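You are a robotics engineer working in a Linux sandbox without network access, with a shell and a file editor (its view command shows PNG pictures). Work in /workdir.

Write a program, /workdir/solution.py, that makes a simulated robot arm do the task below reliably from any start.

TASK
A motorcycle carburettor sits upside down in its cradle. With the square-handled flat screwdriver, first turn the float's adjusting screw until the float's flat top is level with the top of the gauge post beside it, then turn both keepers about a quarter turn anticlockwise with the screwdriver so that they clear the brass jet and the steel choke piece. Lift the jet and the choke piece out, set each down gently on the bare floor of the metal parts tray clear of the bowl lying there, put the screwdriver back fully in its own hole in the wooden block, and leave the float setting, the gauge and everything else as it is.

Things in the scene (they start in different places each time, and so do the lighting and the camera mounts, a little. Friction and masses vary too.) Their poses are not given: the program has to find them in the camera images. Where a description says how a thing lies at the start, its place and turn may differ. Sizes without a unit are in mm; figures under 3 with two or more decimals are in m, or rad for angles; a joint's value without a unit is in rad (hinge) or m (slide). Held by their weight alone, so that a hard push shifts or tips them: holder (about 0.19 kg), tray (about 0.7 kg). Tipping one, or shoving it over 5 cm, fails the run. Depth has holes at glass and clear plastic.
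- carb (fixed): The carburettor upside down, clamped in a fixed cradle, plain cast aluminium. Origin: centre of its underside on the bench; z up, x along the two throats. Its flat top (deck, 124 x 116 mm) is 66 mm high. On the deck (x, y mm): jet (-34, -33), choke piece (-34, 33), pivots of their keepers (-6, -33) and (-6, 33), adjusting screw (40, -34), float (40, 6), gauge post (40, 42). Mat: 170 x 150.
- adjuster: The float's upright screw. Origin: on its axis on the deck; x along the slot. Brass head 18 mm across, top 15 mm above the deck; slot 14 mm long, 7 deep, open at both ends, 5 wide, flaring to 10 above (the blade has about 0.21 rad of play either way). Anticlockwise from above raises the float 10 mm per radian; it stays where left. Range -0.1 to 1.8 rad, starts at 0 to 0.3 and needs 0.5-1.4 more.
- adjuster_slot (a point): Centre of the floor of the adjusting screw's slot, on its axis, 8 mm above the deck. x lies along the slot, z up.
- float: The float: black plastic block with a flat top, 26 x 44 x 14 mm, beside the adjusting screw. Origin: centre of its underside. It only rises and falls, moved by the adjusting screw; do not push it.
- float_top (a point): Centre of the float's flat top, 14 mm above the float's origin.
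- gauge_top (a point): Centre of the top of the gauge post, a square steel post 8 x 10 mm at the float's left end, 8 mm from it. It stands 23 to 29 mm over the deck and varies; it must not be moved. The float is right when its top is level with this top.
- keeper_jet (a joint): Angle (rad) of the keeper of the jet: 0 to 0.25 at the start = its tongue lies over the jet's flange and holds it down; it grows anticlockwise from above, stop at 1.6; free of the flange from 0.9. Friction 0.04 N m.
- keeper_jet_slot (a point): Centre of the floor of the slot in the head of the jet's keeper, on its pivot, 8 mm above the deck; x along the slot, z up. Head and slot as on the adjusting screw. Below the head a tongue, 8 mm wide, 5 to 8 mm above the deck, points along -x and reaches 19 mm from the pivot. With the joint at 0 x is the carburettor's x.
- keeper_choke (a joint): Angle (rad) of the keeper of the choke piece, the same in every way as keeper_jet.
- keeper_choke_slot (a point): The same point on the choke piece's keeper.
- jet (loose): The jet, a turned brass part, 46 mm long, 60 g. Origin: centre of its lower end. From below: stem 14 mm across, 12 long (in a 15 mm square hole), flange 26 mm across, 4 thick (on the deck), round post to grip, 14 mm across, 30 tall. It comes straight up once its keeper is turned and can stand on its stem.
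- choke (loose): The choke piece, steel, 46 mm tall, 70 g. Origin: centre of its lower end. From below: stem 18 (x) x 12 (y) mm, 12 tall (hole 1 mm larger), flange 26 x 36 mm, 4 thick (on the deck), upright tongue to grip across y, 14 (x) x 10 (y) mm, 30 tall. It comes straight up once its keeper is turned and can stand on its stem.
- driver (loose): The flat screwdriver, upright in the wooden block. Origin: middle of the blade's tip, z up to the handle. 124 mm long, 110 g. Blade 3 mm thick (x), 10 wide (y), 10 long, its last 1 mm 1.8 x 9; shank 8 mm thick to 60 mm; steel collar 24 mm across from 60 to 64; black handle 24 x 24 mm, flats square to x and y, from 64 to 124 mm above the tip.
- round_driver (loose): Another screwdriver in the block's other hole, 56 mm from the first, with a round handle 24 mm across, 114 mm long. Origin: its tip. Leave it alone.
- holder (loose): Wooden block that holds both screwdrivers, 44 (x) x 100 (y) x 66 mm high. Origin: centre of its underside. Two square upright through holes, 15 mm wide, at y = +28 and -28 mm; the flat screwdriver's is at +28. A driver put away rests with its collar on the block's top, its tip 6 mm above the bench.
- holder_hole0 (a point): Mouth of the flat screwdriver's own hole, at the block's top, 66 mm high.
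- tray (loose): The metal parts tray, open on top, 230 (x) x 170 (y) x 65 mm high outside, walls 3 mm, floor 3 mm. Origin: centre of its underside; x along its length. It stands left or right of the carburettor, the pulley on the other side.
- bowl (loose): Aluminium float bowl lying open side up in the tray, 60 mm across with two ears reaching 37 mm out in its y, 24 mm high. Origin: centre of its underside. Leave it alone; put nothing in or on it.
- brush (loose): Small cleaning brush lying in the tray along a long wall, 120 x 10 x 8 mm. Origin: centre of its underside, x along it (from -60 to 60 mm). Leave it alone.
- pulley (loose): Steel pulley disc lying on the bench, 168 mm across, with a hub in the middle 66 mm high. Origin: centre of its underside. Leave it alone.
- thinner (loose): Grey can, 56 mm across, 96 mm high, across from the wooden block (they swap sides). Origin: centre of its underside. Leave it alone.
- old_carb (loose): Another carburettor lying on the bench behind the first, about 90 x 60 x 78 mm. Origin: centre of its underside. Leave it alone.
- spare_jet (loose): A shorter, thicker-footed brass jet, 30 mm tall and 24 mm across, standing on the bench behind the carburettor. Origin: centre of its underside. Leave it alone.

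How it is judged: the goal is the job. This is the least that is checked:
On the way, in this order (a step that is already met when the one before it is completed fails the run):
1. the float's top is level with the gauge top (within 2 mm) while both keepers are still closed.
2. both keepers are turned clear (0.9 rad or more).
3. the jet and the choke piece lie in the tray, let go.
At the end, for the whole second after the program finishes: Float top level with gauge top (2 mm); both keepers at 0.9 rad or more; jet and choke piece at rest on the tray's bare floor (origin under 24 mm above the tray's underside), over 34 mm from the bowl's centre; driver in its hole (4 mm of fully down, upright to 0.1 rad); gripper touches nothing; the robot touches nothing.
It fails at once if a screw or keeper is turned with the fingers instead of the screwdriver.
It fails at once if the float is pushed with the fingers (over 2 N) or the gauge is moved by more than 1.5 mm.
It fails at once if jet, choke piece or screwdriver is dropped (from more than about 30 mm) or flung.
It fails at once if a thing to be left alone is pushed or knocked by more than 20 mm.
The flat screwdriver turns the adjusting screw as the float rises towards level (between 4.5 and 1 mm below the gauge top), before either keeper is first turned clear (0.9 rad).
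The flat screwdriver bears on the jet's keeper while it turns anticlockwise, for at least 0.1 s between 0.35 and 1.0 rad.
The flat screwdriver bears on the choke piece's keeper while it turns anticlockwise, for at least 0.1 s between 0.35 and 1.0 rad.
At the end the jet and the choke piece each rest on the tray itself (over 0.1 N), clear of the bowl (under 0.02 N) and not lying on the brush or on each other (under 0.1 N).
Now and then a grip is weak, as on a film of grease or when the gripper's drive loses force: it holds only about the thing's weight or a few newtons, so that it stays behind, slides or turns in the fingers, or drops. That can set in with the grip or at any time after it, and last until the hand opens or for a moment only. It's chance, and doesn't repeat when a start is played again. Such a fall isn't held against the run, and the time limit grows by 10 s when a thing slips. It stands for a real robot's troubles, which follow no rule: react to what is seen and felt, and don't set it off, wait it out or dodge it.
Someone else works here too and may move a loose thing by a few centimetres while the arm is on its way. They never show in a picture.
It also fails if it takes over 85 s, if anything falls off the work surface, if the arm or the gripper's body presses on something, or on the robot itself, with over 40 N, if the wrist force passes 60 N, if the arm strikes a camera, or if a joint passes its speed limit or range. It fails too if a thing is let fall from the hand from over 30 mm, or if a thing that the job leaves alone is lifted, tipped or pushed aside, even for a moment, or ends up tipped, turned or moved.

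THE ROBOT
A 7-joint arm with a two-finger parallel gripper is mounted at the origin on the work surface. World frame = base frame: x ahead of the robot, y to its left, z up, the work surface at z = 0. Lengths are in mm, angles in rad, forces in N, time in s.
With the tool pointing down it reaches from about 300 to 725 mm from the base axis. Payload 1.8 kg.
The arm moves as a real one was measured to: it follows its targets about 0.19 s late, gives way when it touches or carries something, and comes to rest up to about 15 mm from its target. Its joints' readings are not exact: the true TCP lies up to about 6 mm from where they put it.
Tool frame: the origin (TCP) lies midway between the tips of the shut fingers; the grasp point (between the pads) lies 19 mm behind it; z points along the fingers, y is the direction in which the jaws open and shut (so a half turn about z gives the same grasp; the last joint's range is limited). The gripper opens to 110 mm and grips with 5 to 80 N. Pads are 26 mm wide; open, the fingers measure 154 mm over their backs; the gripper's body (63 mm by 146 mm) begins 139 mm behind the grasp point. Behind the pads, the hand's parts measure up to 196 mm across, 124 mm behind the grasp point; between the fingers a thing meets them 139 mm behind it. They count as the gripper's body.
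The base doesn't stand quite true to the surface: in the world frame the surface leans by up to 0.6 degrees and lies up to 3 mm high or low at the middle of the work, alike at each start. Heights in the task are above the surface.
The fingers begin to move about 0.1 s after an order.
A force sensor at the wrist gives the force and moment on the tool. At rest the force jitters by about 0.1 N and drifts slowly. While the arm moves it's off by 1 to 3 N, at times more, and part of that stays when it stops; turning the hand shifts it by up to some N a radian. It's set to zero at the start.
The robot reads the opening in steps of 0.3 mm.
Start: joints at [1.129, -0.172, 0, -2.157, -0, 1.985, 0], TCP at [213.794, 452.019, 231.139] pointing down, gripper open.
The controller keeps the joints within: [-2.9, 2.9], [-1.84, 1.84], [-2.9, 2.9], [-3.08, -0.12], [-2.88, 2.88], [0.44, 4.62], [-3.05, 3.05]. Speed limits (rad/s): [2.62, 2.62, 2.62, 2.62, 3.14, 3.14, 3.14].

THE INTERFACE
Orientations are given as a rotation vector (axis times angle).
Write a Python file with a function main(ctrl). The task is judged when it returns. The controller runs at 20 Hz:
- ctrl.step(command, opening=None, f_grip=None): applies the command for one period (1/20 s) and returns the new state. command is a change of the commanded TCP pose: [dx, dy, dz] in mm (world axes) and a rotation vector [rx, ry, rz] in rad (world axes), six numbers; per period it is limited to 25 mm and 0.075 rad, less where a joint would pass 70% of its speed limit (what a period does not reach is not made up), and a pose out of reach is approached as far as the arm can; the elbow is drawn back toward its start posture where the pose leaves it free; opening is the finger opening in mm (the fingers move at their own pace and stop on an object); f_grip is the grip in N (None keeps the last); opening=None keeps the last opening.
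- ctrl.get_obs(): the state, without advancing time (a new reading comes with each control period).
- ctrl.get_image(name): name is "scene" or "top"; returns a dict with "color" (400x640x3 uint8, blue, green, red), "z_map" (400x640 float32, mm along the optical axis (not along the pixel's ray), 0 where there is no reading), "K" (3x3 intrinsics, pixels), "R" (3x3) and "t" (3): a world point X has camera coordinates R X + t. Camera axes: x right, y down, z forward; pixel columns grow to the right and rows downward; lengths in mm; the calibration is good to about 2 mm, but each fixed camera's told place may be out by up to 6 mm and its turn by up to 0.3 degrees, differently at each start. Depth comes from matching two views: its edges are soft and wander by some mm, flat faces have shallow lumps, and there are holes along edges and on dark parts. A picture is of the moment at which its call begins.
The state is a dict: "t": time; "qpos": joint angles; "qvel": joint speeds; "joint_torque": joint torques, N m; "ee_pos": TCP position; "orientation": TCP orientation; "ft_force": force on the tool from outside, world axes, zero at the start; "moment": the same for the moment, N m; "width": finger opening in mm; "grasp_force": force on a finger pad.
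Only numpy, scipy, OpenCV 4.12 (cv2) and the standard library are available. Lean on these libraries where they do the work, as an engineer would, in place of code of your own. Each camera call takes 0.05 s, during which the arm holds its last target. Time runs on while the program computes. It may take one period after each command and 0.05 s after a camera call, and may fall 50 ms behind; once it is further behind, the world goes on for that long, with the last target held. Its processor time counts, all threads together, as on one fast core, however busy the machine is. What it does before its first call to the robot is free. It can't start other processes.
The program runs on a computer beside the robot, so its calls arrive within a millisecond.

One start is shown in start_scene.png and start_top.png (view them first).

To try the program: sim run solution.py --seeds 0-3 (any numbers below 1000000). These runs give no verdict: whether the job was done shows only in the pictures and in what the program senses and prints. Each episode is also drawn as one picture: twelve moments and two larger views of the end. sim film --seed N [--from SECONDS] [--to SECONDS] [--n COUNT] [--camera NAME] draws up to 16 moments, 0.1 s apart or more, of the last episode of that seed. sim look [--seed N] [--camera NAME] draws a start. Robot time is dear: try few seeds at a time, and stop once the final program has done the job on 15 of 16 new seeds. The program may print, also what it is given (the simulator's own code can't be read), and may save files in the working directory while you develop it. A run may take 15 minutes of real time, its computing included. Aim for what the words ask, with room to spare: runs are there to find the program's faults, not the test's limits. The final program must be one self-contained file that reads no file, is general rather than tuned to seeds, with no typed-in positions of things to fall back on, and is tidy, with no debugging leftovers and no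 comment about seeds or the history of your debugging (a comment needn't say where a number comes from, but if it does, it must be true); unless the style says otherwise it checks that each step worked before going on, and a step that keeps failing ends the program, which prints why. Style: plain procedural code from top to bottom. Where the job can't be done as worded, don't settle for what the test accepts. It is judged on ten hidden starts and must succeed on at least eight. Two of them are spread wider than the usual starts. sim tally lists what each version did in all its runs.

View /workdir/start_scene.png

View /workdir/start_top.png

```bash
cd /workdir; ls -la; sim --help; sim run --help; sim look --help; sim film --help; nproc; python3 -c "import matplotlib; print(matplotlib.__version__)"
```

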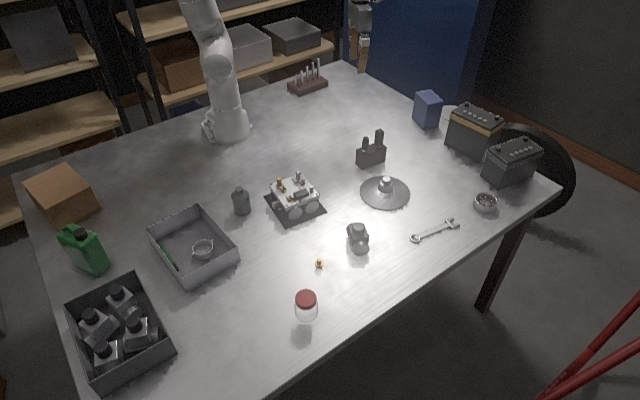

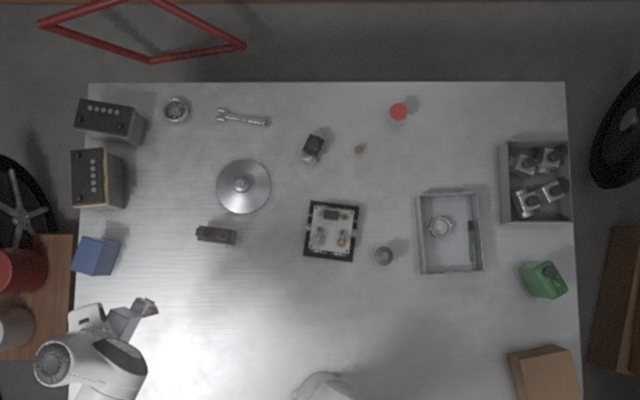

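```text
total 680
drwxr-xr-x  3 agent agent   4096 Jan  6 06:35 .
drwxr-xr-x 23 root  root    4096 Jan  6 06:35 ..
drwxr-xr-x  2 agent agent   4096 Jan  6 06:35 pics
-rw-r--r--  1 agent agent 365495 Jan  1  1970 start_scene.png
-rw-r--r--  1 agent agent 312831 Jan  1  1970 start_top.png
usage: sim [-h] {run,look,film,tally} ...

positional arguments:
  {run,look,film,tally}

options:
  -h, --help            show this help message and exit
usage: sim run [-h] [--seeds SEEDS] [--film] program

positional arguments:
  program

options:
  -h, --help     show this help message and exit
  --seeds SEEDS
  --film
usage: sim look [-h] [--seed SEED] [--camera CAMERA]

options:
  -h, --help       show this help message and exit
  --seed SEED
  --camera CAMERA
usage: sim film [-h] [--seed SEED] [--from START] [--to STOP] [--n N]
                [--camera CAMERA]

options:
  -h, --help       show this help message and exit
  --seed SEED
  --from START
  --to STOP
  --n N
  --camera CAMERA
4
Traceback (most recent call last):
  File "<string>", line 1, in <module>
    import matplotlib; print(matplotlib.__version__)
    ^^^^^^^^^^^^^^^^^
ModuleNotFoundError: No module named 'matplotlib'
```

```bash
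cd /workdir; mkdir -p d; cat > cap.py <<'E'
import numpy as np, pickle, time
def main(ctrl):
    o=ctrl.get_obs(); print(o)
    D={'obs':o,'top':[],'scene':[]}
    for i in range(8):
        for n in ('top','scene'): D[n].append(ctrl.get_image(n))
    print(ctrl.get_obs()['t'])
    for n in ('top','scene'):
        im=D[n][0]; print(n,im['K'],im['R'],im['t'],-im['R'].T@im['t'])
    pickle.dump(D,open('/workdir/d/cap_%d.pkl'%(time.time()*1000),'wb'))
E
time sim run cap.py --seeds 0-5; ls d pics; python3 -c "import cv2,scipy;print(cv2.__version__,scipy.__version__)"
```

```text
seed 0: ran (2.17 s, 0.07 s of it while the program computed)
  peaks (forces smoothed over 0.04 s; joint_speed as a share of its limit): {'wrist_N': 0.05, 'joint_speed': 0.0}
  printed:
    {'t': 0.0, 'qpos': array([ 1.12897575e+00, -1.72909299e-01, -8.83745397e-04, -2.15614055e+00,
           -2.68892348e-07,  1.98556271e+00,  1.69333583e-05]), 'qvel': array([-8.35037493e-04,  1.14373784e-05, -5.19952591e-04,  1.82741612e-04,
            3.78064465e-04,  1.16557536e-03,  1.63546082e-04]), 'joint_torque': array([ -0.10962997, -26.416482  ,  -0.21058863,  24.94117146,
             0.73424237,   2.58763276,  -0.03366339]), 'ee_pos': array([214.42280865, 452.33545715, 232.04718298]), 'orientation': array([-2.65379708, -1.67878558, -0.00296607]), 'ft_force': array([0., 0., 0.]), 'moment': array([-0.00156379, -0.00101152, -0.00235219]), 'grasp_force': 0.0, 'width': 110.376}
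    0.8
    top [[496.8066892    0.         318.58092371]
     [  0.         496.8066892  204.37436104]
     [  0.           0.           1.        ]] [[-0.00730506 -0.99996735  0.00345566]
     [-0.99120628  0.00678437 -0.13215174]
     [ 0.13212398 -0.00439065 -0.99122347]] [  -4.97862522  564.37424825 1417.98016803] [ 372.0257533    -2.58153364 1480.13547025]
    scene [[427.49322644   0.         316.43295336]
     [  0.         427.49322644 197.98085981]
     [  0.           0.           1.        ]] [[ 0.57767635  0.81625781 -0.00363619]
     [ 0.54920371 -0.39196652 -0.73806337]
     [-0.60387525  0.42436475 -0.6747216 ]] [-320.75044095 -239.97329204 1697.10949667] [1341.92659342 -552.43988759  966.79463094]
seed 1: ran (2.16 s, 0.06 s of it while the program computed)
  peaks (forces smoothed over 0.04 s; joint_speed as a share of its limit): {'wrist_N': 0.05, 'joint_speed': 0.0}
  printed:
    {'t': 0.0, 'qpos': array([ 1.12898661e+00, -1.72899348e-01, -8.98886909e-04, -2.15615136e+00,
            2.79817005e-06,  1.98559143e+00, -4.52694802e-06]), 'qvel': array([-0.00072008,  0.00030338,  0.00097983,  0.0008628 ,  0.00047674,
            0.00056888,  0.00038876]), 'joint_torque': array([ -0.1044305 , -26.37779295,  -0.19198939,  24.98722646,
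             0.76870609,   2.60249207,  -0.03426916]), 'ee_pos': array([214.42549974, 452.33903227, 232.0396324 ]), 'orientation': array([-2.65377608, -1.67880232, -0.00297211]), 'ft_force': array([0., 0., 0.]), 'moment': array([ 0.00232116, -0.00531071,  0.00157123]), 'grasp_force': 0.0, 'width': 110.376}
    0.8
    top [[496.8066892    0.         318.58092371]
     [  0.         496.8066892  204.37436104]
     [  0.           0.           1.        ]] [[-2.00082402e-02 -9.99797519e-01 -2.14267246e-03]
     [-9.90071682e-01  2.01117468e-02 -1.39117150e-01]
     [ 1.39132074e-01 -6.62090032e-04 -9.90273612e-01]] [  18.35086765  559.87234862 1437.37004438] [ 354.69665098    8.03880941 1501.31679166]
    scene [[427.49322644   0.         316.43295336]
     [  0.         427.49322644 197.98085981]
     [  0.           0.           1.        ]] [[ 0.59332019  0.80496577  0.00111992]
     [ 0.52731021 -0.38761526 -0.75610737]
     [-0.60820645  0.44920432 -0.65444663]] [-336.6962415  -229.37793472 1683.10720589] [1344.39867103 -573.94046293  928.44656326]
seed 2: ran (2.17 s, 0.07 s of it while the program computed)
  peaks (forces smoothed over 0.04 s; joint_speed as a share of its limit): {'wrist_N': 0.05, 'joint_speed': 0.0}
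  printed:
    {'t': 0.0, 'qpos': array([ 1.12900122e+00, -1.72898977e-01, -8.91903913e-04, -2.15614156e+00,
           -9.01434486e-06,  1.98560014e+00,  2.70881293e-06]), 'qvel': array([ 0.00044109,  0.00061702,  0.00060218, -0.00039035,  0.0003797 ,
            0.00016778,  0.00014576]), 'joint_torque': array([ -0.11032794, -26.41330511,  -0.24981325,  24.94074946,
             0.74484165,   2.59025853,  -0.07551172]), 'ee_pos': array([214.4219839 , 452.34863525, 232.04485969]), 'orientation': array([-2.65376046, -1.67882775, -0.00300623]), 'ft_force': array([0., 0., 0.]), 'moment': array([ 0.00058458,  0.00304978, -0.00166102]), 'grasp_force': 0.0, 'width': 110.376}
    0.8
    top [[496.8066892    0.         318.58092371]
     [  0.         496.8066892  204.37436104]
     [  0.           0.           1.        ]] [[ 0.01468631 -0.99959613  0.02432863]
     [-0.9905573  -0.01786186 -0.13593085]
     [ 0.13631051 -0.02210258 -0.99041957]] [ -17.03269099  567.93770137 1442.6989264 ] [ 366.16995914   25.00597938 1506.49188495]
    scene [[427.49322644   0.         316.43295336]
     [  0.         427.49322644 197.98085981]
     [  0.           0.           1.        ]] [[ 0.57624835  0.81693435 -0.02358208]
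     [ 0.54096742 -0.40289808 -0.7382597 ]
     [-0.61261088  0.41266379 -0.67410422]] [-315.57715591 -253.3180379  1701.28769208] [1361.1149729  -546.31536905  952.38874885]
seed 3: ran (2.17 s, 0.07 s of it while the program computed)
  peaks (forces smoothed over 0.04 s; joint_speed as a share of its limit): {'wrist_N': 0.05, 'joint_speed': 0.0}
  printed:
    {'t': 0.0, 'qpos': array([ 1.12899069e+00, -1.72900930e-01, -9.02748150e-04, -2.15614279e+00,
            1.74109847e-05,  1.98558571e+00,  6.13243810e-06]), 'qvel': array([ 3.07611265e-05,  7.72166333e-04, -2.40502798e-05, -2.07320978e-04,
           -1.15059649e-06, -5.06118207e-04,  4.32500546e-05]), 'joint_torque': array([-7.10484603e-02, -2.63967836e+01, -2.29614120e-01,  2.49054166e+01,
            7.43835805e-01,  2.61271463e+00, -2.61945850e-02]), 'ee_pos': array([214.42235135, 452.34253792, 232.0439718 ]), 'orientation': array([-2.65377769, -1.67877314, -0.00296616]), 'ft_force': array([0., 0., 0.]), 'moment': array([-0.00154483, -0.0021476 , -0.00328405]), 'grasp_force': 0.0, 'width': 110.376}
    0.8
    top [[496.8066892    0.         318.58092371]
     [  0.         496.8066892  204.37436104]
     [  0.           0.           1.        ]] [[ 0.02323918 -0.99972606 -0.00278303]
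     [-0.99352915 -0.02278539 -0.11126835]
     [ 0.11117445  0.00535081 -0.9937865 ]] [   3.58994803  544.65851112 1455.76319352] [ 379.20700534    8.2097066  1507.33105351]
    scene [[427.49322644   0.         316.43295336]
     [  0.         427.49322644 197.98085981]
     [  0.           0.           1.        ]] [[ 0.57607967  0.81731211 -0.01153851]
     [ 0.54571479 -0.39507803 -0.73899169]
     [-0.60854546  0.41942135 -0.67361573]] [-313.53777621 -259.51918164 1705.87659662] [1360.34965727 -561.75317072  953.70503344]
seed 4: ran (2.16 s, 0.06 s of it while the program computed)
  peaks (forces smoothed over 0.04 s; joint_speed as a share of its limit): {'wrist_N': 0.05, 'joint_speed': 0.0}
  printed:
    {'t': 0.0, 'qpos': array([ 1.12898916e+00, -1.72898891e-01, -8.94969838e-04, -2.15613409e+00,
            5.06300438e-06,  1.98558497e+00, -1.74285828e-05]), 'qvel': array([-2.76221142e-04, -1.20825198e-05, -2.29809343e-04,  3.68137708e-04,
            3.00342570e-04, -1.85281650e-04,  4.12118670e-05]), 'joint_torque': array([ -0.0964437 , -26.44461635,  -0.24375236,  24.94784458,
             0.72623567,   2.64119189,  -0.08488414]), 'ee_pos': array([214.42425073, 452.34523306, 232.04700915]), 'orientation': array([-2.65375494, -1.67882316, -0.00298467]), 'ft_force': array([0., 0., 0.]), 'moment': array([ 0.00609986, -0.00438117,  0.00655055]), 'grasp_force': 0.0, 'width': 110.376}
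    0.8
    top [[496.8066892    0.         318.58092371]
     [  0.         496.8066892  204.37436104]
     [  0.           0.           1.        ]] [[ 0.01183878 -0.99989168 -0.00874453]
     [-0.98996387 -0.01048873 -0.14093091]
     [ 0.14082393  0.01032522 -0.98998081]] [   3.89025248  564.21995015 1439.59990044] [ 355.78119532   -5.05640158 1504.72633173]
    scene [[427.49322644   0.         316.43295336]
     [  0.         427.49322644 197.98085981]
     [  0.           0.           1.        ]] [[ 0.57155081  0.82042275 -0.01536833]
     [ 0.5330742  -0.38547651 -0.75315321]
     [-0.62382816  0.42227287 -0.65766561]] [-321.17105072 -212.75735144 1700.68757597] [1357.91782975 -536.67114329  953.308983  ]
seed 5: ran (2.15 s, 0.05 s of it while the program computed)
  peaks (forces smoothed over 0.04 s; joint_speed as a share of its limit): {'wrist_N': 0.05, 'joint_speed': 0.0}
  printed:
    {'t': 0.0, 'qpos': array([ 1.12899151e+00, -1.72910404e-01, -8.97792979e-04, -2.15615935e+00,
            7.12552708e-06,  1.98557132e+00, -2.07170260e-05]), 'qvel': array([-0.00043451, -0.00035982,  0.00037013,  0.00017049,  0.00034535,
           -0.00101927, -0.00041456]), 'joint_torque': array([-8.03065894e-02, -2.64540133e+01, -2.08293222e-01,  2.48876082e+01,
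            7.19254140e-01,  2.58065017e+00, -1.78749705e-02]), 'ee_pos': array([214.41772255, 452.33243622, 232.03959373]), 'orientation': array([-2.65376395, -1.67883262, -0.00294633]), 'ft_force': array([0., 0., 0.]), 'moment': array([-0.00051551,  0.00137985,  0.00221192]), 'grasp_force': 0.0, 'width': 110.376}
    0.8
    top [[496.8066892    0.         318.58092371]
     [  0.         496.8066892  204.37436104]
     [  0.           0.           1.        ]] [[-0.01599834 -0.99975014  0.01561113]
     [-0.99156778  0.01385546 -0.12884626]
     [ 0.12859777 -0.01754082 -0.99154169]] [   2.39318533  553.49848542 1433.11151727] [ 364.5746047    19.86155656 1492.26867481]
    scene [[427.49322644   0.         316.43295336]
     [  0.         427.49322644 197.98085981]
     [  0.           0.           1.        ]] [[ 0.57711678  0.8166228   0.00796395]
     [ 0.54918404 -0.38086026 -0.74386985]
     [-0.60442793  0.43367344 -0.66827706]] [-324.49302086 -246.79707671 1696.36840356] [1348.13981831 -564.67672809  952.6434282 ]
6 run
d:
cap_1799217331399.pkl
cap_1799217331409.pkl
cap_1799217331413.pkl
cap_1799217331418.pkl
cap_1799217340434.pkl
cap_1799217340478.pkl

pics:
4.12.0 1.16.1

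real	0m20.592s
user	0m0.027s
sys	0m0.007s
```

```bash
cd /workdir; cat > v.py <<'E'
import numpy as np, pickle, glob, cv2
fs=sorted(glob.glob('d/cap_*.pkl'))
Ds=[pickle.load(open(f,'rb')) for f in fs]
def cloud(im,z=None):
    z=im['z_map'] if z is None else z
    K=im['K'];v,u=np.mgrid[:400,:640]
    P=np.stack([(u-K[0,2])/K[0,0]*z,(v-K[1,2])/K[1,1]*z,z],-1)
    return (P-im['t'])@im['R']
def proj(im,X):
    c=np.asarray(X,float)@im['R'].T+im['t']; return (c@im['K'].T)[...,:2]/c[...,2:]
def avg(ims):
    Z=np.array([i['z_map'] for i in ims]); n=(Z>0).sum(0)
    return np.mean([i['color'] for i in ims],0), Z.sum(0)/np.maximum(n,1)
E
cat > v1.py <<'E'
from v import *
rows=[]
for D in Ds:
    im=D['top'][0]; print(im['t'])
    c,z=avg(D['top']); P=cloud(im,z)
    h=cv2.applyColorMap(np.clip((P[...,2]+10)*1.9,0,255).astype(np.uint8),cv2.COLORMAP_TURBO);h[z==0]=0
    rows.append(np.hstack([c.astype(np.uint8)[80:330,130:530],h[80:330,130:530]]))
    Z=np.array([i['z_map'] for i in D['top']])[:,300:340,250:400]; print(Z.std(0).mean(), P[300:340,250:400,2].std(),P[300:340,250:400,2].mean(), np.array([i['color'] for i in D['top']])[:,300:340,250:400].std(0).mean())
cv2.imwrite('a.png',np.hstack([np.vstack(rows[:3]),np.vstack(rows[3:])]))
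D=Ds[0]
out=[]
for n,(u,v) in (('top',(332,230)),('scene',(295,197))):
    c,z=avg(D[n]);P=cloud(D[n][0],z);P1=cloud(D[n][0])
    r=[]
    for a in (D[n][0]['color'],c.astype(np.uint8),cv2.applyColorMap(np.clip((P1[...,2]-50)*4,0,255).astype(np.uint8),cv2.COLORMAP_TURBO),cv2.applyColorMap(np.clip((P[...,2]-50)*4,0,255).astype(np.uint8),cv2.COLORMAP_TURBO)):
        r.append(cv2.resize(a[v-35:v+35,u-35:u+35],None,fx=7,fy=7,interpolation=cv2.INTER_NEAREST))
    out.append(np.hstack(r))
cv2.imwrite('b.png',np.vstack(out))
E
python3 v1.py
```

View /workdir/a.png

View /workdir/b.png

```text
[ -17.03269099  567.93770137 1442.6989264 ]
19.146223 1.738780775802532 6.527634802118836 1.2585107896325423
[  -4.97862522  564.37424825 1417.98016803]
16.036491 1.8063195524367155 3.0491003074795913 1.250441079937057
[   3.58994803  544.65851112 1455.76319352]
19.641367 1.8512843312603693 1.9146365958776903 1.0996976598497148
[  18.35086765  559.87234862 1437.37004438]
18.311476 1.8589275970845953 -4.283563580025046 0.9373302206068667
[   2.39318533  553.49848542 1433.11151727]
19.387573 1.7495396510475485 3.310937075043198 1.4103011590578285
[   3.89025248  564.21995015 1439.59990044]
15.291836 1.8246037954094882 -3.1558937195774135 1.071154105156738
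```

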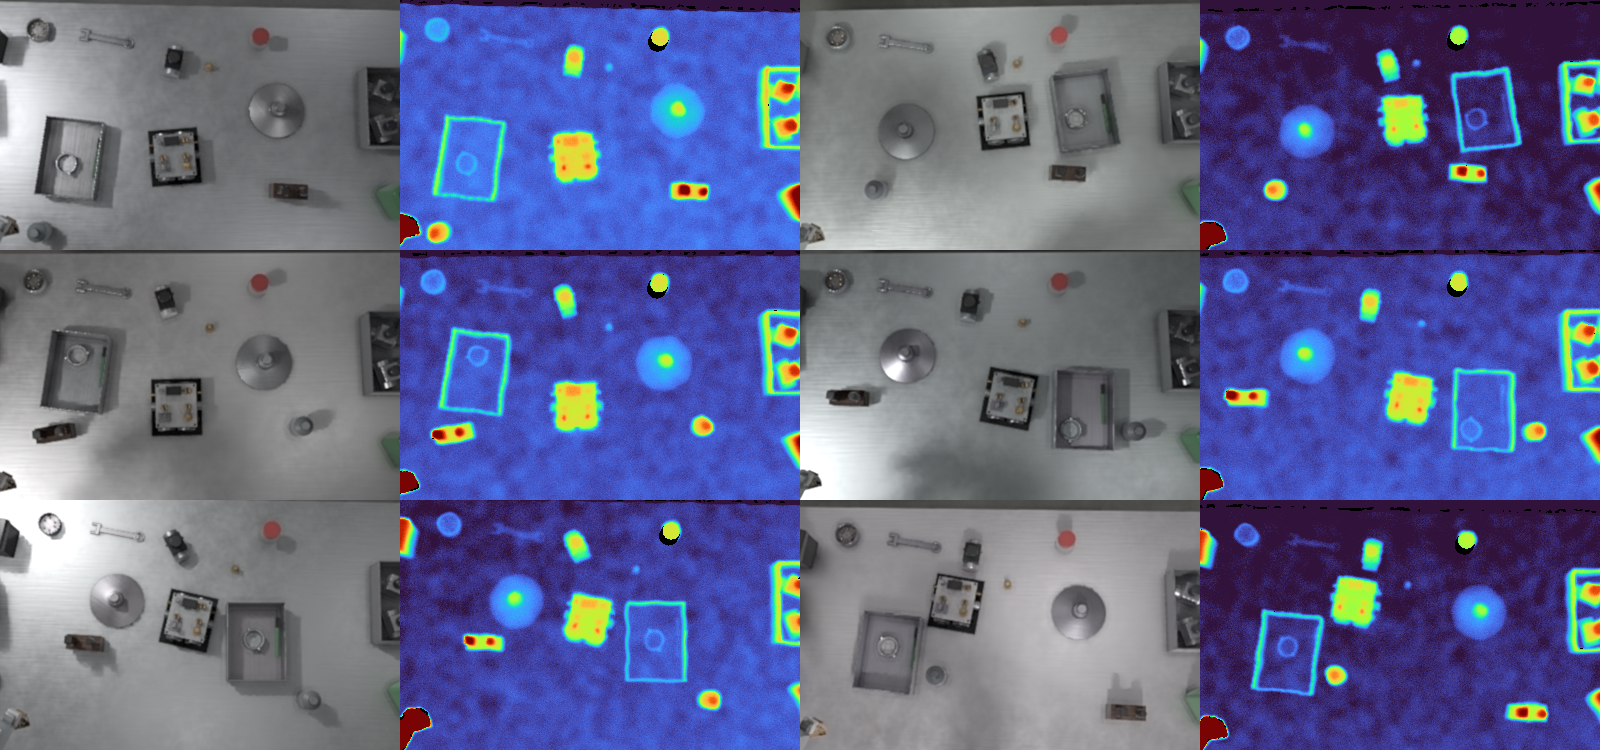

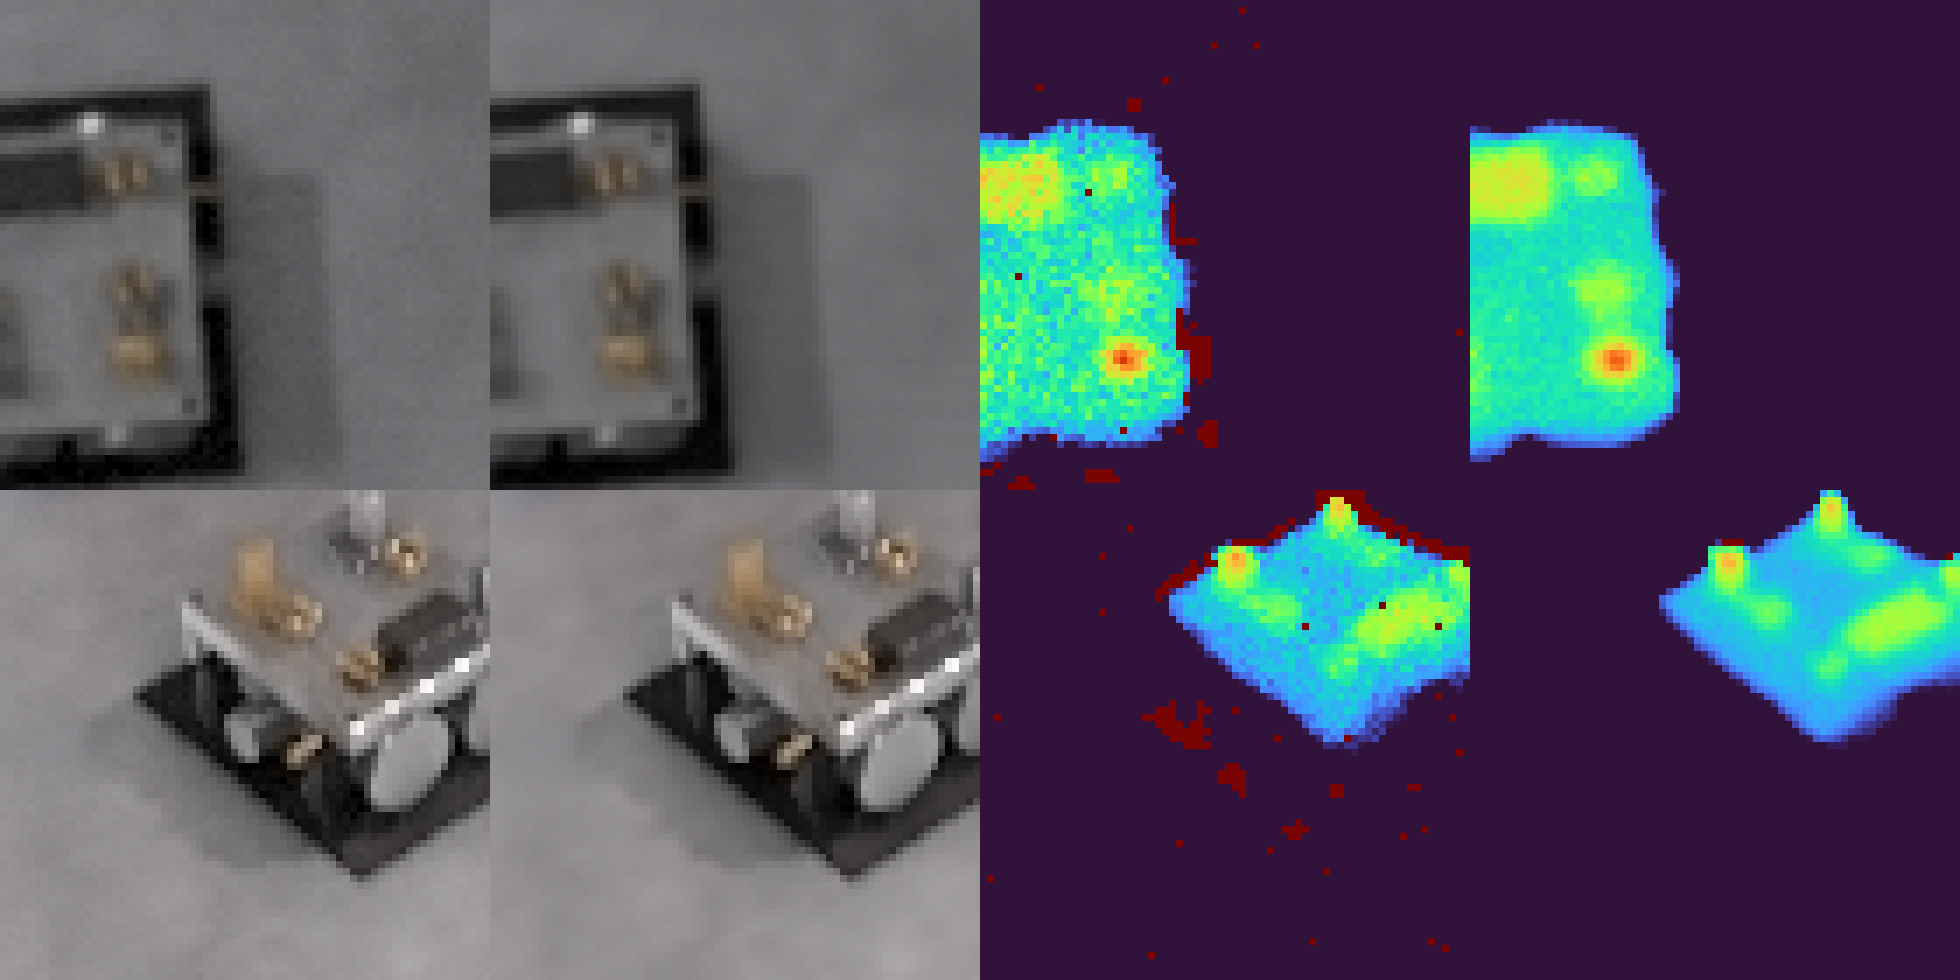

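```bash
cd /workdir; cat > v2.py <<'E'
from v import *
cs=[(176,156),(177,407-250),(191,620-500),(205,121),(209,398-250),(155,603-500)]
hs=[(289,190),(54,433-250),(86,642-500),(268,173),(49,397-250),(326,712-500)]
for nm,L,h,r in(('a',cs,66,36),('b',hs,70,36)):
  out=[]
  for D,(u,v) in zip(Ds,L):
    u+=130;v+=80
    c,z=avg(D['top']);P=cloud(D['top'][0],z); X=P[v,u]
    col=[]
    for n in ('top','scene'):
        c,z=avg(D[n]);uu,vv=proj(D[n][0],X).astype(int)
        a=c[vv-r:vv+r,uu-r:uu+r]; a=np.clip((a/np.percentile(a,98))**.7*255,0,255).astype(np.uint8)
        col.append(cv2.resize(a,None,fx=7,fy=7,interpolation=cv2.INTER_CUBIC))
    out.append(np.hstack(col));print(X)
  cv2.imwrite(nm+'.png',np.hstack([np.vstack(out[:3]),np.vstack(out[3:])]))
E
python3 v2.py; sim look --seed 0; sim look --seed 0 --camera x; ls pics
```

View /workdir/a.png

View /workdir/b.png

```text
[470.85875875  27.98471427  70.52128798]
[466.90839958  24.76011804  68.23826889]
[553.83336815   9.20407954  62.98773097]
[566.20818707 -41.25893198  60.02255553]
[480.07344132 -63.02055033  66.83393345]
[624.70060107 110.34048883  56.68014061]
[ 377.84944467 -288.76133157  116.47386684]
[395.76319161 367.69092647  84.12596137]
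[480.23094795 307.84899485  91.04819312]
[ 410.60774932 -219.05028818   62.69892984]
[486.58042056 386.11867329 102.31459984]
[ 314.24917387 -370.0214061   119.93055971]
picture: /workdir/pics/look_1.png
look_1.png
refused: cameras: scene, top
```

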